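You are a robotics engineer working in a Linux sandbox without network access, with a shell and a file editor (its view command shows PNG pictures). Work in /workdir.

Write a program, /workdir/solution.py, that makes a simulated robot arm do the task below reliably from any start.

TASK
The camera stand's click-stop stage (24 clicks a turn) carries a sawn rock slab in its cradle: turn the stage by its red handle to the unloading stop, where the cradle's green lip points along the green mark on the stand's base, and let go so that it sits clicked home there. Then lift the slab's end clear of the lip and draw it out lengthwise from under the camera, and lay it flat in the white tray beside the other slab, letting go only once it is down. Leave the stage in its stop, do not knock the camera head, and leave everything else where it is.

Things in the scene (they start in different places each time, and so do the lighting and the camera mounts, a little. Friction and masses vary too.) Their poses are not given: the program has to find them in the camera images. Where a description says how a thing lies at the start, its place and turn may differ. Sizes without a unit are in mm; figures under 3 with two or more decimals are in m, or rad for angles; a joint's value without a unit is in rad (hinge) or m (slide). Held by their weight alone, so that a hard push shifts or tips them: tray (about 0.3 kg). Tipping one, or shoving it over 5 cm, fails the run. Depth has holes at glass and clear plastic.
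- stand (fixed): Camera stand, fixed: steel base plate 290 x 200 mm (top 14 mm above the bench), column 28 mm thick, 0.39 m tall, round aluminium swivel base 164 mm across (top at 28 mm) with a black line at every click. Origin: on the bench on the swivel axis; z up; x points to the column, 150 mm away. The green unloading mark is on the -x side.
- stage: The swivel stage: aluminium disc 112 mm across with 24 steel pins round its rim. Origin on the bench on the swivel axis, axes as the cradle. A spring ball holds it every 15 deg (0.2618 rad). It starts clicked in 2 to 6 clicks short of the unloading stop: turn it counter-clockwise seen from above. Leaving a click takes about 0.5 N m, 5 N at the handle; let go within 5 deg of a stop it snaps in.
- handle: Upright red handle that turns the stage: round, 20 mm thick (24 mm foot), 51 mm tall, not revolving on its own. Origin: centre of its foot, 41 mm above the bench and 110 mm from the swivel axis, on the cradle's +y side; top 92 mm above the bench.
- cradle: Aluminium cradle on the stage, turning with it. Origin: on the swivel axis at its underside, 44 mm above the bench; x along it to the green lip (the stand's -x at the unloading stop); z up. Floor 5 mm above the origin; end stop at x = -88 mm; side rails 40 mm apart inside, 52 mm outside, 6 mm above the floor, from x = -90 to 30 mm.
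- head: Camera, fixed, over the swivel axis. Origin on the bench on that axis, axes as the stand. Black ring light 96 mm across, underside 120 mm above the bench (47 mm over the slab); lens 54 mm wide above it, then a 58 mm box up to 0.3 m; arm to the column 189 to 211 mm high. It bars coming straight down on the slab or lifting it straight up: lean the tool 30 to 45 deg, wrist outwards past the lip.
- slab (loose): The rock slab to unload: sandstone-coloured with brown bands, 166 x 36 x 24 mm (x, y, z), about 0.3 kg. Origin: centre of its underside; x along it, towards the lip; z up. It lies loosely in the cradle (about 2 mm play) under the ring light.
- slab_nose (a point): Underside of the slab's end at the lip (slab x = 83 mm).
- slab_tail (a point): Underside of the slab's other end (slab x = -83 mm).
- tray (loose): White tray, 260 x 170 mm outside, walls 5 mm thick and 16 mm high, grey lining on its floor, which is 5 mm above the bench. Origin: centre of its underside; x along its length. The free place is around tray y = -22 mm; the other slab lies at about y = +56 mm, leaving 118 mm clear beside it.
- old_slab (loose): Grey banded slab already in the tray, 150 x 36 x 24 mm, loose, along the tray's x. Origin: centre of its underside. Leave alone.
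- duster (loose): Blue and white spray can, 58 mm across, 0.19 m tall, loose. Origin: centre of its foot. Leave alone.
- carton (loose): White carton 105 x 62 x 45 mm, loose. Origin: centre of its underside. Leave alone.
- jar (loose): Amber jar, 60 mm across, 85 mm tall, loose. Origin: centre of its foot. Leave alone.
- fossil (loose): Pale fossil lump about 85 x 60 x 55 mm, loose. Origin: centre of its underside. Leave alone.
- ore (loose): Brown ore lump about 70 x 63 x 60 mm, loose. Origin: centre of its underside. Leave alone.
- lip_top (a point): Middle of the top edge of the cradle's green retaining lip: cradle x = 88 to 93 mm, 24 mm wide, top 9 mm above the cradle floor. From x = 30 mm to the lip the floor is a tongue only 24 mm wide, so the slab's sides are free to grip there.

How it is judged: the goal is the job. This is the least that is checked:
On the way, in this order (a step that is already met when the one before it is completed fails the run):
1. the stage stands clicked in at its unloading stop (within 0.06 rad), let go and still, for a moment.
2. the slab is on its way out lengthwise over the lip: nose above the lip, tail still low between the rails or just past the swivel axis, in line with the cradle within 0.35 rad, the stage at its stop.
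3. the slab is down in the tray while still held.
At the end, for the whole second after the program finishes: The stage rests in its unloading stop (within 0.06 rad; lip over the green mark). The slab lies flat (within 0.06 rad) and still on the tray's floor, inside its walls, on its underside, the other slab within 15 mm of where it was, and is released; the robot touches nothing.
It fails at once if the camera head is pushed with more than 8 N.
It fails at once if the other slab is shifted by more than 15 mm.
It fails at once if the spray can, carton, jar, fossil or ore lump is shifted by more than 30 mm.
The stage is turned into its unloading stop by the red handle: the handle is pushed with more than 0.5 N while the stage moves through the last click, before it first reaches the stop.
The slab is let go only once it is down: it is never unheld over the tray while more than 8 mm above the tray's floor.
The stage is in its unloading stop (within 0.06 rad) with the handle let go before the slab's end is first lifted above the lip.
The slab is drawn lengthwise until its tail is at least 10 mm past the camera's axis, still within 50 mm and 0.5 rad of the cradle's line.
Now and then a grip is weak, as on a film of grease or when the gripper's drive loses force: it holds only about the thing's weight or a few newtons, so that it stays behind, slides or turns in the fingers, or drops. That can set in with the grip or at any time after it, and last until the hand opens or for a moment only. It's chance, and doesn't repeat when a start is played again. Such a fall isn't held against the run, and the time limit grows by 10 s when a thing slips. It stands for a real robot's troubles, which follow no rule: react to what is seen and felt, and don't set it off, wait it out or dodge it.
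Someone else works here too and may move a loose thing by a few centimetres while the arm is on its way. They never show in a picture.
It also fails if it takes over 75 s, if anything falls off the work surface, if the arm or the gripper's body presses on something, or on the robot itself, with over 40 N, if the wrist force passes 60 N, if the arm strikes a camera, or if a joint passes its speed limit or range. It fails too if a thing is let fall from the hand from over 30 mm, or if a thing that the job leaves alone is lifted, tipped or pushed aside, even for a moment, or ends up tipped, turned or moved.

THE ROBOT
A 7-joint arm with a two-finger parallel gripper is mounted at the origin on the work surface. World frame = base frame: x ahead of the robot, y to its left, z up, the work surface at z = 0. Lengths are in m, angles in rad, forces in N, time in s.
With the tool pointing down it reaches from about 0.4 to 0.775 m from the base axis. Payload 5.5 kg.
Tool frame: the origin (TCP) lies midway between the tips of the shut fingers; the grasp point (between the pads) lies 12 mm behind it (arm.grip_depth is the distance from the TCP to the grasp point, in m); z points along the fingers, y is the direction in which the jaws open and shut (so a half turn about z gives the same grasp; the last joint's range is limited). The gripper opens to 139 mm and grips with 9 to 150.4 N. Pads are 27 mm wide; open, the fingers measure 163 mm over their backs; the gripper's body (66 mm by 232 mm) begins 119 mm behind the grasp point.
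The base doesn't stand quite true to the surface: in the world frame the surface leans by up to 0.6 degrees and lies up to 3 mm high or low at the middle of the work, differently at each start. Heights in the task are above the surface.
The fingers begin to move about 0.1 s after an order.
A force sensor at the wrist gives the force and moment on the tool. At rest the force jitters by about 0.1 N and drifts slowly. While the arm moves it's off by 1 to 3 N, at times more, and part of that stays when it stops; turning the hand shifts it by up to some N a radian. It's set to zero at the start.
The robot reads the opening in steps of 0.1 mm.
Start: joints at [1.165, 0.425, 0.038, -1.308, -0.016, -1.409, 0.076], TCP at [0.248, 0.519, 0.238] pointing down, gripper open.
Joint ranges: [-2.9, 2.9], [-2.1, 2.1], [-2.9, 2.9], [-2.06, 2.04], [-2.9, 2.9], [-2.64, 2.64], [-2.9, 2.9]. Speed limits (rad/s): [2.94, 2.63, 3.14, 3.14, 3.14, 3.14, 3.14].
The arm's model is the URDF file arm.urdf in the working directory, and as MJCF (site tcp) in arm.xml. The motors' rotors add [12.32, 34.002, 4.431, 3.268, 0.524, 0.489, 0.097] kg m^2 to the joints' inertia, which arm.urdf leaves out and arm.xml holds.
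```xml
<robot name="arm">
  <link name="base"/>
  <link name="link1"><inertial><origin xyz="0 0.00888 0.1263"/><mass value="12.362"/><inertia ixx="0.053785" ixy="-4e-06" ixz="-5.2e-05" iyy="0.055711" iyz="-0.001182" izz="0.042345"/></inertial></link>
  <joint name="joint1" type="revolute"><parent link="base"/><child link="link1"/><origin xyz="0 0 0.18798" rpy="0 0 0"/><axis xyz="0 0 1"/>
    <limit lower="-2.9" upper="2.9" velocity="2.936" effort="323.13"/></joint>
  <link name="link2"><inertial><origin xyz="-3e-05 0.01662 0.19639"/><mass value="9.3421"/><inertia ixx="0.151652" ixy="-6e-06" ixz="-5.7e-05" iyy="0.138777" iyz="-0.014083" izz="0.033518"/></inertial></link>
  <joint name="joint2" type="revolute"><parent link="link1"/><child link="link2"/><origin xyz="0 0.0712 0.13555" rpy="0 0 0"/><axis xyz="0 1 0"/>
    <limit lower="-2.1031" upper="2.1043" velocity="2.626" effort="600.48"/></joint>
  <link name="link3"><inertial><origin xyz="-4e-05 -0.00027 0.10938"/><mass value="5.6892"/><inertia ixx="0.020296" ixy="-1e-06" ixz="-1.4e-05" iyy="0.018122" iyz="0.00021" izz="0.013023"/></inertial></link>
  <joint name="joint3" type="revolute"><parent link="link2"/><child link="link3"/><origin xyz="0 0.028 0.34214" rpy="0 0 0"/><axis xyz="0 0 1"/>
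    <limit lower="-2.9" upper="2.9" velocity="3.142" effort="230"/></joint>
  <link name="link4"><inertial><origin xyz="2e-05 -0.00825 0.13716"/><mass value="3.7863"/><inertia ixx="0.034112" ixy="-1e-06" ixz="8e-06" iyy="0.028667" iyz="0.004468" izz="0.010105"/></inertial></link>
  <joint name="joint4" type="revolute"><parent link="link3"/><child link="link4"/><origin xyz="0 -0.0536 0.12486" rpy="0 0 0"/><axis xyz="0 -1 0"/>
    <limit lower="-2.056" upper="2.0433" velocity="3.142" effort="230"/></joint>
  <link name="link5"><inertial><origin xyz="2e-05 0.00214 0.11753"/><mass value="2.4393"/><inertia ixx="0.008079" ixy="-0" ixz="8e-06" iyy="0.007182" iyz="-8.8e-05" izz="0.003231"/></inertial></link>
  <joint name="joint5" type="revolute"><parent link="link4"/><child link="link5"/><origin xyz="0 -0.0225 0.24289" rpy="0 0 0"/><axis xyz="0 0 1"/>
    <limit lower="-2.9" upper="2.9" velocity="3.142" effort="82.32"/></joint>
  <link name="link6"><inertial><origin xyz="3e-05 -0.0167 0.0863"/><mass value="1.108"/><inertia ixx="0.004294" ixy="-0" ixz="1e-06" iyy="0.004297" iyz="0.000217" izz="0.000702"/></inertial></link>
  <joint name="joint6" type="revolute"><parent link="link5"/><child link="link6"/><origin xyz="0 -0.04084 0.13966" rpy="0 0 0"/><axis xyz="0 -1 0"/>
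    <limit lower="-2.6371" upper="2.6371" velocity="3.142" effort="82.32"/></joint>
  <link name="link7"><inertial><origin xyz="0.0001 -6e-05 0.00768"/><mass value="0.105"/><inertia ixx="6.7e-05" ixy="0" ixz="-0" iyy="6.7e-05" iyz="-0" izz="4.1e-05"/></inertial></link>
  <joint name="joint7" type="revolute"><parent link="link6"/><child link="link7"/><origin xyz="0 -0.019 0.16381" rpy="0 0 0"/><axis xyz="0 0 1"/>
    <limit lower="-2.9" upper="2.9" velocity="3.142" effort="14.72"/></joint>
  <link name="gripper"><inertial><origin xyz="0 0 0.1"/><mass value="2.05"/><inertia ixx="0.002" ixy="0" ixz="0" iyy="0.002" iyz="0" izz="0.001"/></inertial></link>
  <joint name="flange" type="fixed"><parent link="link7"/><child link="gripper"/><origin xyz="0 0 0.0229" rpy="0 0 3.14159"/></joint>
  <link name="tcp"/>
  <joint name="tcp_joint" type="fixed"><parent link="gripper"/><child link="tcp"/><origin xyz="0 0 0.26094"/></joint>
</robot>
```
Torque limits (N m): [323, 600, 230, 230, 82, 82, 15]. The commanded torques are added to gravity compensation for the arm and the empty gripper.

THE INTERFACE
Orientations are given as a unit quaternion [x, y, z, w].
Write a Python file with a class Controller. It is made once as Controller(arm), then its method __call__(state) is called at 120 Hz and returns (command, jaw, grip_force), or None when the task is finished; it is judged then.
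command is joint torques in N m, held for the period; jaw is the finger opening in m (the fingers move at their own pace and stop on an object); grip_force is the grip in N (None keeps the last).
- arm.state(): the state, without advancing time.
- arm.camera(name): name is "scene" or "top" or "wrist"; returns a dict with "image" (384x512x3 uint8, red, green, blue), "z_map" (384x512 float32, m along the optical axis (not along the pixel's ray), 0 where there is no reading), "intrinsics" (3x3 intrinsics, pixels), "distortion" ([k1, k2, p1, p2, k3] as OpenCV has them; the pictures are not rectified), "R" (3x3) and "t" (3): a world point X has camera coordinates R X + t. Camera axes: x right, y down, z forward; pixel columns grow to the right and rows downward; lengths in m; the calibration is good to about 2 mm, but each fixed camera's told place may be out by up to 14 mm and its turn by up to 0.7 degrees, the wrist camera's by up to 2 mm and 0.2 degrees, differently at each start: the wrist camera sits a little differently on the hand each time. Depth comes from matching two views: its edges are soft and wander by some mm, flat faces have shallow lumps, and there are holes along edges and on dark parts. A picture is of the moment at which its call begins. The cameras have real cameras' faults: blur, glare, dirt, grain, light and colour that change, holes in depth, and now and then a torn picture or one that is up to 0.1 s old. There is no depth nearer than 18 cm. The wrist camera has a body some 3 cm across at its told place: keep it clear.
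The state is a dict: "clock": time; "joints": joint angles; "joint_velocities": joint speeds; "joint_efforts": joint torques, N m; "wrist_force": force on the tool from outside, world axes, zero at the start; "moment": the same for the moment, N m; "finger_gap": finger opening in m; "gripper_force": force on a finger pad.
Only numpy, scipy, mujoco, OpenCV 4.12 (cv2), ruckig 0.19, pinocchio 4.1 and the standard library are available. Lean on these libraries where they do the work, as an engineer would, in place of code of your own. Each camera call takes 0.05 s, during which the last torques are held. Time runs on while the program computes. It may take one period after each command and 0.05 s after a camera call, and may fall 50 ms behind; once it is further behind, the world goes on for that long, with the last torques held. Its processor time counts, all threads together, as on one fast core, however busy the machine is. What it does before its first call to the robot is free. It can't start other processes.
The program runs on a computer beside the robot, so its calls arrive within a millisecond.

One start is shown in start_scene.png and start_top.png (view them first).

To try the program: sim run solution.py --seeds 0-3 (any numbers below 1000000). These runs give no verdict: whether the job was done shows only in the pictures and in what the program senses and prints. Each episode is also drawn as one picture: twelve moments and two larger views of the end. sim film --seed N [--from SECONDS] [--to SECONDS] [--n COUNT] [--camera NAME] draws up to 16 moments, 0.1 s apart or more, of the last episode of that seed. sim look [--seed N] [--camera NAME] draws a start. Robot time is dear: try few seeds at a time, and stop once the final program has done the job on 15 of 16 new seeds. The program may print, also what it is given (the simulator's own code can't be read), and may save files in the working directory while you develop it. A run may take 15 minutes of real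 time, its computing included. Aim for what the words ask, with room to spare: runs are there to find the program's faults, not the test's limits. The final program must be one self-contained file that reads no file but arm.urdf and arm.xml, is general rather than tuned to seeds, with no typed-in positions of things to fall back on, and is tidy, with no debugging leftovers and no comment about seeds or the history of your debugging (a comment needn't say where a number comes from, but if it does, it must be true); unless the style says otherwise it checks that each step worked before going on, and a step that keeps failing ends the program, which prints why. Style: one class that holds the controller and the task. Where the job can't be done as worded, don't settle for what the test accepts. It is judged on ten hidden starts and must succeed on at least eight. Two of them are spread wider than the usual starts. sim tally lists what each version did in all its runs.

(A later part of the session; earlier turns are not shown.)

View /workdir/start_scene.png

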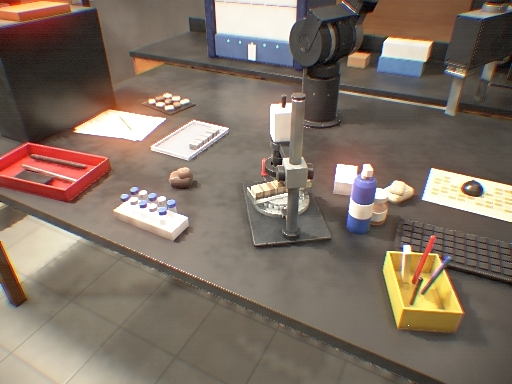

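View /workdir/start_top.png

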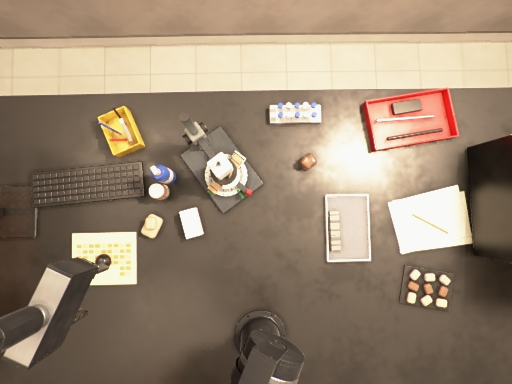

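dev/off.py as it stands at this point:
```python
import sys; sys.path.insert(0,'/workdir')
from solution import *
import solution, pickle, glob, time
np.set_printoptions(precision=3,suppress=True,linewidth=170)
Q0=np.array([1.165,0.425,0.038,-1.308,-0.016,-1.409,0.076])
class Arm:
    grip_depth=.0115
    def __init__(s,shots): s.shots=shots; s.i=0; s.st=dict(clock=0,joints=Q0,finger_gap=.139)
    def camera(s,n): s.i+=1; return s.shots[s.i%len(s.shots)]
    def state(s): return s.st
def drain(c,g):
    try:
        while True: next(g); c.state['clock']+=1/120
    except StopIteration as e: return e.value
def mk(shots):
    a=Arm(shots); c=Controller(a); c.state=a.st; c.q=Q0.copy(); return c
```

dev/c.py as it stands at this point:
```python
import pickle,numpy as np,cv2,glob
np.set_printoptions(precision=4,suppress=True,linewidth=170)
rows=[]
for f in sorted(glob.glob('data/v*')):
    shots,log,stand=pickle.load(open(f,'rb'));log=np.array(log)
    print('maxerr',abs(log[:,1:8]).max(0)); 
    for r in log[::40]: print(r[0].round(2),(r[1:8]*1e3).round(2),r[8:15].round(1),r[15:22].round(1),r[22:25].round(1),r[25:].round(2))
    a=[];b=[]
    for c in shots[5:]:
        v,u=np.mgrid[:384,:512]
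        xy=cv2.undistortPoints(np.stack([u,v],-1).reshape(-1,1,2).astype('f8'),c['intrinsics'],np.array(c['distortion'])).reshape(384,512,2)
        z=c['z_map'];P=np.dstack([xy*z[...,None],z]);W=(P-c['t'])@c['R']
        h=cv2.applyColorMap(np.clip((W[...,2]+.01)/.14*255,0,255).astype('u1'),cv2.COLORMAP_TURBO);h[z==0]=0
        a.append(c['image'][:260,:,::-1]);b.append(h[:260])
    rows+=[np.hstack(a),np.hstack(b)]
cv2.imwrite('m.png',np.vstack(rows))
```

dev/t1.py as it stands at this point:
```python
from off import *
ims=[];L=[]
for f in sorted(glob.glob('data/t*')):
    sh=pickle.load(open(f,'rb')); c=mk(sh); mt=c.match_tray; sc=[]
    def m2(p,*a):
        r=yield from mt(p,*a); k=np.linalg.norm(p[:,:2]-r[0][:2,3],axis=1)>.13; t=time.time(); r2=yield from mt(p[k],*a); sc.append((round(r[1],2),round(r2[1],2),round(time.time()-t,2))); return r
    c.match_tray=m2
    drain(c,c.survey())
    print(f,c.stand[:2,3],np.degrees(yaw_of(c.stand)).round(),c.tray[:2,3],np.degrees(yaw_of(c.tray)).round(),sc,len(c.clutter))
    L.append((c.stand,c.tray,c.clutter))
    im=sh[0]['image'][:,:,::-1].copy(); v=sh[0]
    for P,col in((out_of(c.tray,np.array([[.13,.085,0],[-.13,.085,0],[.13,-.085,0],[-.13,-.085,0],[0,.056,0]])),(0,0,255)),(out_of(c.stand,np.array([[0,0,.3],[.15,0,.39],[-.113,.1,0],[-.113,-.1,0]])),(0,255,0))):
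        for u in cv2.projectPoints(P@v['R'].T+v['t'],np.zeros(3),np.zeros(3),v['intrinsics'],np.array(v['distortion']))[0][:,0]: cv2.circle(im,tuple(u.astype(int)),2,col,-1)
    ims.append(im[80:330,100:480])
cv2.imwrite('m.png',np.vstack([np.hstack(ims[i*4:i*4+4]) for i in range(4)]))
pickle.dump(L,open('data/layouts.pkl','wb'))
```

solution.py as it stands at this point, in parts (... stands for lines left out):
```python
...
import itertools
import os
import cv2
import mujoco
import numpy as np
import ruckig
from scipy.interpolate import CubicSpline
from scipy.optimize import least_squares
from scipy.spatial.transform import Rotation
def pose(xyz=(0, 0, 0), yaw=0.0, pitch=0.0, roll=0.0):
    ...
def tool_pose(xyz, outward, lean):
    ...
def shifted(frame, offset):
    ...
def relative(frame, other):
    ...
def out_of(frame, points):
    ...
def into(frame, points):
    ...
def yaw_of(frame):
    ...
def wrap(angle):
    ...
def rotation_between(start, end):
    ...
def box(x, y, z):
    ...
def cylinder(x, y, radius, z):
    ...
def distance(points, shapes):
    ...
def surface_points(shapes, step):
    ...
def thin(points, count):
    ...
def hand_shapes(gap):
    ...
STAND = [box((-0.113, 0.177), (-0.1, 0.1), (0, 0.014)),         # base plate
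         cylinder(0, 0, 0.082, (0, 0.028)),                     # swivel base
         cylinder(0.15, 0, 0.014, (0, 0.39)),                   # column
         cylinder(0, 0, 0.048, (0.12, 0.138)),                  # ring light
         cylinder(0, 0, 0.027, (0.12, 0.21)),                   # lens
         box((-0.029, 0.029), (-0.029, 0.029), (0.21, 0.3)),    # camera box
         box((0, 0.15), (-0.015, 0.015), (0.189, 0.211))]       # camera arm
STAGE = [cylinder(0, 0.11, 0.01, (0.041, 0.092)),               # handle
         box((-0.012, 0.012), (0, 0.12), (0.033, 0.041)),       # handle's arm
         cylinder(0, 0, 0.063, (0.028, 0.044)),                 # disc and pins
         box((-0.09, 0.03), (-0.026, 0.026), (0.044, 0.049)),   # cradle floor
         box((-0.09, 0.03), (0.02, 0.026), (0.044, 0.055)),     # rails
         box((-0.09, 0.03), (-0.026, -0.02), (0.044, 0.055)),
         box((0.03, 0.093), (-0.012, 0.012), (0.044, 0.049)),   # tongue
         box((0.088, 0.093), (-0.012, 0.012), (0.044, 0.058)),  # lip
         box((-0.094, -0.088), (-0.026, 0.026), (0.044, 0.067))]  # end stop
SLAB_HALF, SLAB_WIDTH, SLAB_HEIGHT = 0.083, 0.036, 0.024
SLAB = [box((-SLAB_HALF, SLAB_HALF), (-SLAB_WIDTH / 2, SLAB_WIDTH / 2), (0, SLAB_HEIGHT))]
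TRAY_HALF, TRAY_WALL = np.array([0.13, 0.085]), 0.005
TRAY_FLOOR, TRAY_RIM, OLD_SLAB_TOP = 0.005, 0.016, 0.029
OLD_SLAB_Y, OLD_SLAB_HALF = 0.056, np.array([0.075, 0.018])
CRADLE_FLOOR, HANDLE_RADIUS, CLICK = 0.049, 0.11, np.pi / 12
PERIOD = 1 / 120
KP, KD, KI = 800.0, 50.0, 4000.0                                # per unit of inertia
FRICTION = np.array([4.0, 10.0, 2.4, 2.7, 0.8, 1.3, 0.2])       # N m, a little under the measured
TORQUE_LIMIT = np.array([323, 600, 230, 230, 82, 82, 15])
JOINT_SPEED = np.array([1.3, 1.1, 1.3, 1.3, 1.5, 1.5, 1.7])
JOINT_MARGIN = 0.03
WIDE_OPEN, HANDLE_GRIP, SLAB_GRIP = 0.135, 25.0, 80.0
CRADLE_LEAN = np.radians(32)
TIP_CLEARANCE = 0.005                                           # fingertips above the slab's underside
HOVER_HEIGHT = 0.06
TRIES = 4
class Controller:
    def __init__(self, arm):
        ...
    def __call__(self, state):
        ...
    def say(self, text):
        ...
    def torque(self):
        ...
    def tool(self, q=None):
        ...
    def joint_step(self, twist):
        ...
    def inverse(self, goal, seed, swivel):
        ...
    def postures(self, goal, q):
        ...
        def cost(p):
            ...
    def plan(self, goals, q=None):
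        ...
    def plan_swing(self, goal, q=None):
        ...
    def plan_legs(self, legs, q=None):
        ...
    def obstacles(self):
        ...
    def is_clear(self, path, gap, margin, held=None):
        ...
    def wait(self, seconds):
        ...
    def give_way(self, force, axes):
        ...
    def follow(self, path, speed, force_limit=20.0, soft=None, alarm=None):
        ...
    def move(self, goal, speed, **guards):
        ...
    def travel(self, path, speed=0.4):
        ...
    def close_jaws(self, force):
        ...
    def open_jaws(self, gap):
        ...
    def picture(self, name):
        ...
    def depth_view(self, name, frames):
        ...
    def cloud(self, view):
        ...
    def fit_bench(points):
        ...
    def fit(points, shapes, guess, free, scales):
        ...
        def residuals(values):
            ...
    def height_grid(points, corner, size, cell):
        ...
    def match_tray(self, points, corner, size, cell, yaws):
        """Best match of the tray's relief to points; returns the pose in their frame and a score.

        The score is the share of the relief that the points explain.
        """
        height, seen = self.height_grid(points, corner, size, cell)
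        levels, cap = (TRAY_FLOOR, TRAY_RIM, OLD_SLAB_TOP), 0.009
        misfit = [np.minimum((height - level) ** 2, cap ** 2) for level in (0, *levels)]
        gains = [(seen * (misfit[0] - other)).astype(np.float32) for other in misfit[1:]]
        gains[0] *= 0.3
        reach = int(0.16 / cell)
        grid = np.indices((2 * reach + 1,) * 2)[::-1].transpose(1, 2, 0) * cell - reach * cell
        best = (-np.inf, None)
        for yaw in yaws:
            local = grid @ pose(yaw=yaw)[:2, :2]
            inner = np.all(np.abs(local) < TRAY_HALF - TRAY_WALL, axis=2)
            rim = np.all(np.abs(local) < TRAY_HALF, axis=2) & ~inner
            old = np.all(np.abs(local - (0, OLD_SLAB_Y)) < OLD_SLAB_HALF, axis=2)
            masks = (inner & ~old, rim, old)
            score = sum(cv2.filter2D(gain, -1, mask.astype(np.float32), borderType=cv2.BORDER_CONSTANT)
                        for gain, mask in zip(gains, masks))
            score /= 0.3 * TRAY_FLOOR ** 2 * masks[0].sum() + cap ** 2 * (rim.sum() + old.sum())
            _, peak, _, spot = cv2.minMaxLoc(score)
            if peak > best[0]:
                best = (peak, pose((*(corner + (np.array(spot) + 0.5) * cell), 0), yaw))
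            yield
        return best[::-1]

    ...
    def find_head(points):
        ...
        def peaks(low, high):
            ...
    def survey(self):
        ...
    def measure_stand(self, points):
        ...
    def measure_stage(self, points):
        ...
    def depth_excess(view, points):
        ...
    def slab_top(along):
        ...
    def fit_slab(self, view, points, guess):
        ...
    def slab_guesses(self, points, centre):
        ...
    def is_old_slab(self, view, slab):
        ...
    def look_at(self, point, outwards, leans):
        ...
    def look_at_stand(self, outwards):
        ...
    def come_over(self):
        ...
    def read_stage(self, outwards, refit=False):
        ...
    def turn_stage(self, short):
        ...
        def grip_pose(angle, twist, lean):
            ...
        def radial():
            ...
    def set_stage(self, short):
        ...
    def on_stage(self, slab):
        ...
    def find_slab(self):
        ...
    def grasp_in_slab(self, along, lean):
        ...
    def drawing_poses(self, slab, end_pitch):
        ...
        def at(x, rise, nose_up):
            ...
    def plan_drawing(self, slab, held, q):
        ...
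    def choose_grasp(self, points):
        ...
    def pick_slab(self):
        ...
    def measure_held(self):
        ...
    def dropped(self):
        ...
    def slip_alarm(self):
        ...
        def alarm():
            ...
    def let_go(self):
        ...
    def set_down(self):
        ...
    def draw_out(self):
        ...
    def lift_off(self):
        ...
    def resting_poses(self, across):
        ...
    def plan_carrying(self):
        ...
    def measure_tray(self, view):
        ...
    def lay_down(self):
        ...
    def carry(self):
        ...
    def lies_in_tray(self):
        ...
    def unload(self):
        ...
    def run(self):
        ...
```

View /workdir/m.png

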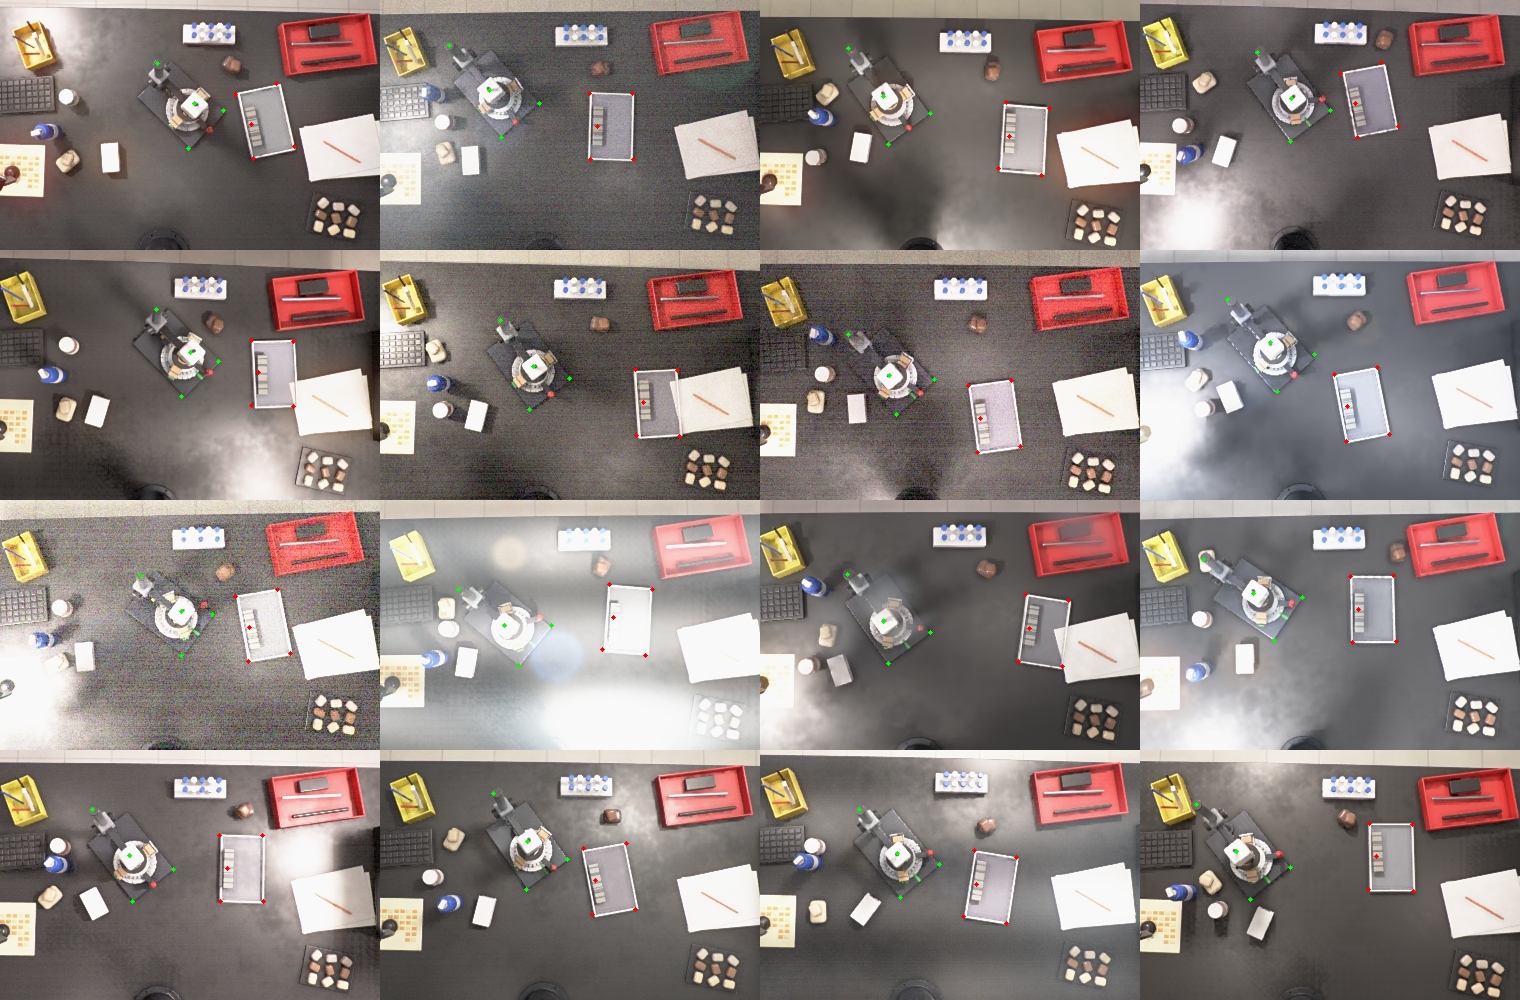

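```bash
cd /workdir; python - <<'E'
s=open('solution.py').read()
s=s.replace("""        gains[0] *= 0.3
""","""        gains[0] = 0.3 * gains[0] - np.float32(0.5 * cap ** 2) * (height > 0.014)
""")
open('solution.py','w').write(s)
E
python dev/t1.py | cut -c1-110
cat > dev/t2.py <<'E'
from off import *
L=pickle.load(open('data/layouts.pkl','rb'))
rng=np.random.default_rng(int(sys.argv[2]) if len(sys.argv)>2 else 0)
cases=[(s,t,c) for s,t,c in L]
for i in range(int(sys.argv[1])):
    while True:
        s=pose((rng.uniform(.47,.67),rng.uniform(-.13,.23),0),np.radians(rng.uniform(28,62)));t=pose((rng.uniform(.33,.65),rng.uniform(-.52,-.2),0),rng.uniform(-.4,.4))
        if distance(into(s,out_of(t,surface_points([box((-.13,.13),(-.085,.085),(0,.01))],.02))),STAND).min()>.04:break
    cases.append((s,t,np.zeros((0,3))))
bad=0
for s,t,cl in cases:
    c=mk([]);c.stand=s;c.tray=t;c.clutter=cl;c.bench=np.eye(4);T=[0];info=[]
    def follow(path,speed,**k):
        pts=np.array([c.tool(q)[:3,3] for q in path]);T[0]+=np.maximum(np.linalg.norm(np.diff(pts,axis=0),axis=1)/speed,np.abs(np.diff(path,axis=0)/JOINT_SPEED).max(1)).sum()+.45
        c.q=path[-1];yield;return True
    def cj(f): yield; return .02
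    def oj(g): c.held=None; yield
    def mh(): yield; return None,True
    def mt(v): yield; return -.021
    c.follow=follow;c.close_jaws=cj;c.open_jaws=oj;c.measure_held=mh;c.measure_tray=mt;c.state['finger_gap']=.036
    t0=time.time()
    def go():
        yield from c.come_over(); yield from c.look_at_stand((215,200,230))
        short=CLICK*rng.choice([2,6]);c.stage=s@pose(yaw=np.pi-short)
        yield from c.turn_stage(short); yield from c.look_at_stand((205,220,190))
        c.stage=s@pose(yaw=np.pi);c.slab=c.stage@pose((0,0,CRADLE_FLOOR))
        g,gap,path=yield from c.choose_grasp(np.array([[0,0,0.],c.slab[:3,3]+[0,0,-.1]]));yield from c.travel(path);yield from c.move(c.slab@g,.09);c.held=np.linalg.inv(g)
        info.append(('lean',round(np.degrees(np.arccos(-g[2,2]))),c.q.round(2)))
        yield from c.draw_out(); info.append(('pitch',round((c.tool()@c.held)[2,0],2),c.q[2].round(2)))
        t1=T[0];yield from c.carry(); info.append(('carry',round(T[0]-t1,1),round(np.degrees(yaw_of(c.tool()@c.held)))))
        yield from c.lay_down(); info.append(c.q[2:4].round(2)); yield from c.let_go()
        ce=c.slab[:3,3];yield from c.look_at(ce,np.arctan2(-ce[1],-ce[0])+np.array((0,.5,-.4,.9)),(.2,0))
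        yield from c.look_at_stand((220,205,235))
    try: drain(c,go()); r='ok'
    except RuntimeError as e: r='FAIL '+str(e);bad+=1
    print(s[:2,3],round(np.degrees(yaw_of(s))),t[:2,3],round(np.degrees(yaw_of(t))),r,round(T[0],1),round(time.time()-t0,1),*[str(i).replace('np.float64','').replace('array','') for i in info])
print(bad)
E
python dev/t2.py 24
```

```text
data/t0070.pkl [ 0.564 -0.086] 48.0 [ 0.529 -0.401] 16.0 [(0.52, 0.08, 0.37)] 350
data/t0420.pkl [0.63  0.165] 41.0 [ 0.517 -0.269] 0.0 [(0.56, 0.08, 0.36)] 378
data/t0895.pkl [0.594 0.124] 37.0 [ 0.469 -0.389] -8.0 [(0.44, 0.06, 0.38)] 382
data/t1550.pkl [0.581 0.021] 39.0 [ 0.601 -0.281] 16.0 [(0.47, 0.06, 0.36)] 432
data/t2409.pkl [ 0.586 -0.098] 45.0 [ 0.535 -0.467] 0.0 [(0.5, 0.05, 0.37)] 410
data/t2682.pkl [0.547 0.024] 37.0 [ 0.427 -0.473] 0.0 [(0.39, 0.05, 0.35)] 391
data/t2908.pkl [0.518 0.082] 44.0 [ 0.367 -0.305] 8.0 [(0.47, 0.04, 0.34)] 372
data/t3226.pkl [0.599 0.09 ] 44.0 [ 0.391 -0.239] 8.0 [(0.57, 0.06, 0.34)] 394
data/t3560.pkl [ 0.564 -0.052] 51.0 [ 0.523 -0.401] 8.0 [(0.59, 0.1, 0.36)] 387
data/t6112.pkl [0.5   0.122] 51.0 [ 0.529 -0.329] -8.0 [(0.48, 0.09, 0.34)] 366
data/t6540.pkl [0.533 0.103] 36.0 [ 0.499 -0.485] -8.0 [(0.53, 0.06, 0.31)] 383
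data/t6860.pkl [0.602 0.156] 56.0 [ 0.571 -0.269] 0.0 [(0.53, 0.06, 0.32)] 389
data/t7250.pkl [0.568 0.1  ] 39.0 [ 0.547 -0.317] 0.0 [(0.61, 0.06, 0.31)] 482
data/t8199.pkl [0.602 0.061] 37.0 [ 0.499 -0.251] 16.0 [(0.47, 0.07, 0.33)] 361
data/t8589.pkl [0.558 0.079] 42.0 [ 0.457 -0.275] -8.0 [(0.58, 0.06, 0.32)] 474
data/t9737.pkl [0.569 0.201] 40.0 [ 0.601 -0.335] 0.0 [(0.54, 0.08, 0.31)] 334
[ 0.564 -0.086] 48 [ 0.529 -0.401] 16 ok 22.9 0.1 ('lean', 32, ([-0.67,  0.5 ,  0.04, -1.83,  0.72, -0.89, -1.96])) ('pitch', (0.18), (0.04)) ('carry', (1.5), -164) [ 0.04 -1.6 ]
[0.63  0.165] 41 [ 0.517 -0.269] 0 ok 23.2 0.1 ('lean', 32, ([ 0.19,  0.49, -0.3 , -1.91,  1.06, -0.6 , -1.62])) ('pitch', (0.18), (-0.6)) ('carry', (2.1), 180) [-0.6  -1.99]
[0.594 0.124] 37 [ 0.469 -0.389] -8 ok 23.7 0.1 ('lean', 32, ([ 0.33,  0.53, -0.6 , -1.97,  1.27, -0.71, -1.8 ])) ('pitch', (0.18), (-0.9)) ('carry', (2.5), 172) [-0.3  -1.94]
[0.581 0.021] 39 [ 0.601 -0.281] 16 ok 22.7 0.1 ('lean', 32, ([-0.17,  0.46, -0.3 , -1.97,  1.03, -0.75, -1.89])) ('pitch', (0.18), (-0.6)) ('carry', (1.7), -164) [-0.3  -1.69]
[ 0.586 -0.098] 45 [ 0.535 -0.467] 0 ok 23.2 0.1 ('lean', 32, ([-0.85,  0.46,  0.3 , -1.88,  0.6 , -0.79, -1.79])) ('pitch', (0.18), (0.3)) ('carry', (1.7), 180) [ 0.3  -1.73]
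[0.547 0.024] 37 [ 0.427 -0.473] 0 ok 23.7 0.1 ('lean', 32, ([ 0.04,  0.52, -0.6 , -2.01,  1.2 , -0.85, -2.03])) ('pitch', (0.18), (-0.9)) ('carry', (2.4), 180) [-0.3  -1.66]
[0.518 0.082] 44 [ 0.367 -0.305] 8 ok 23.6 0.1 ('lean', 32, ([ 0.3 ,  0.67, -0.9 , -2.01,  1.36, -1.06, -2.18])) ('pitch', (0.18), (-0.9)) ('carry', (1.9), -172) [-0.6  -1.98]
[0.599 0.09 ] 44 [ 0.391 -0.239] 8 ok 28.5 0.2 ('lean', 32, ([-0.02,  0.48, -0.3 , -1.93,  1.03, -0.73, -1.83])) ('pitch', (0.18), (-0.3)) ('carry', (5.2), 8) [-0.3  -1.07]
[ 0.564 -0.052] 51 [ 0.523 -0.401] 8 ok 24.6 0.1 ('lean', 32, ([-0.61,  0.49,  0.04, -1.85,  0.72, -0.89, -1.96])) ('pitch', (0.18), (0.04)) ('carry', (1.6), -172) [ 0.04 -1.73]
[0.5   0.122] 51 [ 0.529 -0.329] -8 ok 23.2 0.1 ('lean', 32, ([ 0.37,  0.67, -0.9 , -2.01,  1.34, -1.08, -2.21])) ('pitch', (0.18), (-0.9)) ('carry', (2.1), 172) [-0.6  -1.93]
[0.533 0.103] 36 [ 0.499 -0.485] -8 ok 25.8 0.1 ('lean', 23, ([ 0.62,  0.62, -0.9 , -1.95,  1.16, -0.82, -1.59])) ('pitch', (0.18), (-1.2)) ('carry', (2.9), 172) [-0.3  -1.57]
[0.602 0.156] 56 [ 0.571 -0.269] 0 ok 24.8 0.2 ('lean', 32, ([-0.15,  0.46,  0.  , -1.9 ,  0.83, -0.71, -1.75])) ('pitch', (0.18), (0.0)) ('carry', (1.9), -180) [-0.3  -1.95]
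[0.568 0.1  ] 39 [ 0.547 -0.317] 0 ok 24.7 0.1 ('lean', 32, ([ 0.24,  0.51, -0.6 , -2.  ,  1.25, -0.77, -1.91])) ('pitch', (0.18), (-0.9)) ('carry', (2.1), -180) [-0.3 -1.9]
[0.602 0.061] 37 [ 0.499 -0.251] 16 ok 24.5 0.1 ('lean', 32, ([-0.04,  0.45, -0.3 , -1.98,  1.06, -0.66, -1.78])) ('pitch', (0.18), (-0.6)) ('carry', (1.6), -164) [-0.3  -1.92]
[0.558 0.079] 42 [ 0.457 -0.275] -8 ok 27.7 0.2 ('lean', 32, ([ 0.15,  0.53, -0.6 , -1.98,  1.21, -0.85, -2.  ])) ('pitch', (0.18), (-0.9)) ('carry', (4.5), -8) [-0.3  -0.49]
[0.569 0.201] 40 [ 0.601 -0.335] 0 ok 23.8 0.1 ('lean', 32, ([ 0.69,  0.68, -0.9 , -1.96,  1.47, -0.85, -1.82])) ('pitch', (0.18), (-1.2)) ('carry', (2.7), -180) [-0.3  -1.77]
[ 0.597 -0.033] 29 [ 0.335 -0.26 ] 19 ok 22.3 0.1 ('lean', 32, ([-0.21,  0.45, -0.3 , -1.98,  1.06, -0.68, -1.81])) ('pitch', (0.18), (-0.6)) ('carry', (1.5), -161) [-0.6  -1.97]
[0.591 0.133] 46 [ 0.629 -0.259] -23 ok 24.1 0.2 ('lean', 32, ([ 0.06,  0.47, -0.3 , -1.95,  1.05, -0.71, -1.81])) ('pitch', (0.18), (-0.6)) ('carry', (1.8), 157) [-0.6  -1.93]
[0.53  0.022] 29 [ 0.37  -0.305] 7 ok 23.5 0.1 ('lean', 23, ([ 0.45,  0.61, -0.9 , -1.97,  1.16, -0.83, -1.65])) ('pitch', (0.18), (-1.2)) ('carry', (1.7), -173) [-0.6  -1.95]
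[0.593 0.008] 62 [ 0.644 -0.301] 7 ok 22.6 0.2 ('lean', 32, ([-0.67,  0.51,  0.3 , -1.79,  0.54, -0.88, -1.84])) ('pitch', (0.18), (0.3)) ('carry', (1.4), -173) [ 0.3  -1.85]
[0.608 0.01 ] 33 [ 0.561 -0.352] -9 ok 22.8 0.2 ('lean', 32, ([-0.13,  0.46, -0.3 , -1.96,  1.06, -0.67, -1.78])) ('pitch', (0.18), (-0.6)) ('carry', (1.8), 171) [-0.3  -1.89]
[0.567 0.19 ] 60 [ 0.444 -0.337] -8 ok 23.5 0.2 ('lean', 32, ([-0.11,  0.43,  0.  , -1.95,  0.85, -0.7 , -1.8 ])) ('pitch', (0.18), (0.0)) ('carry', (2.3), 172) [-0.9  -1.99]
[ 0.589 -0.008] 41 [ 0.615 -0.447] 6 ok 23.2 0.1 ('lean', 32, ([-0.46,  0.42,  0.  , -1.96,  0.85, -0.71, -1.82])) ('pitch', (0.18), (-0.3)) ('carry', (2.2), -174) [-0.3 -1.4]
[0.487 0.17 ] 55 [ 0.407 -0.24 ] -20 ok 26.4 0.2 ('lean', 32, ([ 0.47,  0.66, -0.9 , -2.02,  1.35, -1.06, -2.2 ])) ('pitch', (0.18), (-0.9)) ('carry', (4.5), -20) [-0.9  -0.69]
[ 0.537 -0.076] 43 [ 0.585 -0.446] -21 ok 22.6 0.2 ('lean', 32, ([-0.66,  0.43,  0.  , -1.96,  0.79, -0.83, -1.98])) ('pitch', (0.18), (0.0)) ('carry', (1.8), 159) [ 0.   -1.84]
[ 0.551 -0.059] 31 [ 0.516 -0.424] 8 ok 23.2 0.2 ('lean', 32, ([-0.13,  0.54, -0.6 , -1.97,  1.19, -0.89, -2.05])) ('pitch', (0.18), (-0.6)) ('carry', (2.0), -172) [-0.3  -1.59]
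[0.51  0.209] 40 [ 0.364 -0.319] 20 ok 26.2 0.2 ('lean', 23, ([ 0.89,  0.61, -0.9 , -1.97,  1.15, -0.73, -1.42])) ('pitch', (0.18), (-1.5)) ('carry', (4.5), -160) [-0.3  -1.87]
[0.558 0.214] 45 [ 0.466 -0.322] 23 ok 25.5 0.2 ('lean', 32, ([ 0.5 ,  0.51, -0.6 , -2.  ,  1.28, -0.69, -1.8 ])) ('pitch', (0.18), (-0.9)) ('carry', (2.7), -157) [-0.3  -1.71]
[0.66  0.036] 54 [ 0.489 -0.351] 13 FAIL no clear way to the stand 0 0.0
[0.553 0.134] 52 [ 0.628 -0.483] 10 ok 25.4 0.2 ('lean', 32, ([ 0.01,  0.45, -0.3 , -1.98,  1.02, -0.77, -1.93])) ('pitch', (0.18), (-0.6)) ('carry', (3.0), -170) [-0.3 -1.2]
[0.655 0.218] 29 [ 0.606 -0.206] 21 ok 25.2 0.2 ('lean', 32, ([ 0.46,  0.48, -0.3 , -1.93,  0.97, -0.34, -1.13])) ('pitch', (0.18), (-0.9)) ('carry', (2.3), -159) [-0.3  -1.76]
[0.5  0.22] 58 [ 0.593 -0.366] -12 ok 23.4 0.2 ('lean', 32, ([ 0.58,  0.69, -0.9 , -1.97,  1.38, -1.05, -2.13])) ('pitch', (0.18), (-0.9)) ('carry', (2.7), 168) [-0.3  -1.84]
[0.63  0.202] 37 [ 0.502 -0.378] 20 ok 24.0 0.1 ('lean', 32, ([ 0.32,  0.47, -0.3 , -1.94,  1.07, -0.48, -1.47])) ('pitch', (0.18), (-0.6)) ('carry', (2.9), -160) [-0.3  -1.55]
[0.478 0.134] 49 [ 0.339 -0.29 ] -22 ok 28.1 0.2 ('lean', 23, ([ 0.61,  0.59, -0.9 , -2.  ,  1.14, -0.89, -1.83])) ('pitch', (0.18), (-1.2)) ('carry', (4.3), -22) [-0.6  -1.14]
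[0.622 0.055] 60 [ 0.351 -0.251] -20 ok 28.0 0.3 ('lean', 32, ([-0.56,  0.51,  0.3 , -1.8 ,  0.57, -0.8 , -1.74])) ('pitch', (0.18), (0.3)) ('carry', (5.5), -20) [-0.6  -0.96]
[0.539 0.025] 61 [ 0.51  -0.437] -12 ok 24.6 0.2 ('lean', 32, ([-0.7 ,  0.42,  0.3 , -1.95,  0.61, -0.83, -1.92])) ('pitch', (0.18), (0.3)) ('carry', (1.9), 168) [ 0.   -1.89]
[ 0.648 -0.049] 32 [ 0.422 -0.332] 2 ok 24.9 0.2 ('lean', 32, ([-0.46,  0.46,  0.04, -1.9 ,  0.82, -0.63, -1.63])) ('pitch', (0.18), (0.0)) ('carry', (1.6), -178) [-0.6  -1.94]
[0.632 0.072] 38 [ 0.462 -0.258] 6 ok 24.8 0.2 ('lean', 32, ([-0.01,  0.5 , -0.3 , -1.9 ,  1.05, -0.67, -1.73])) ('pitch', (0.18), (-0.3)) ('carry', (1.7), -174) [-0.9  -1.98]
[0.662 0.003] 47 [ 0.52  -0.249] -16 FAIL no clear way to carry the slab to the tray 15.8 0.2 ('lean', 32, ([-0.6 ,  0.5 ,  0.3 , -1.82,  0.59, -0.7 , -1.59])) ('pitch', (0.18), (0.3))
[0.551 0.198] 29 [ 0.593 -0.387] 15 ok 24.1 0.2 ('lean', 23, ([ 0.93,  0.65, -0.9 , -1.92,  1.12, -0.67, -1.16])) ('pitch', (0.18), (-1.2)) ('carry', (3.2), -165) [-0.3 -1.4]
2
```

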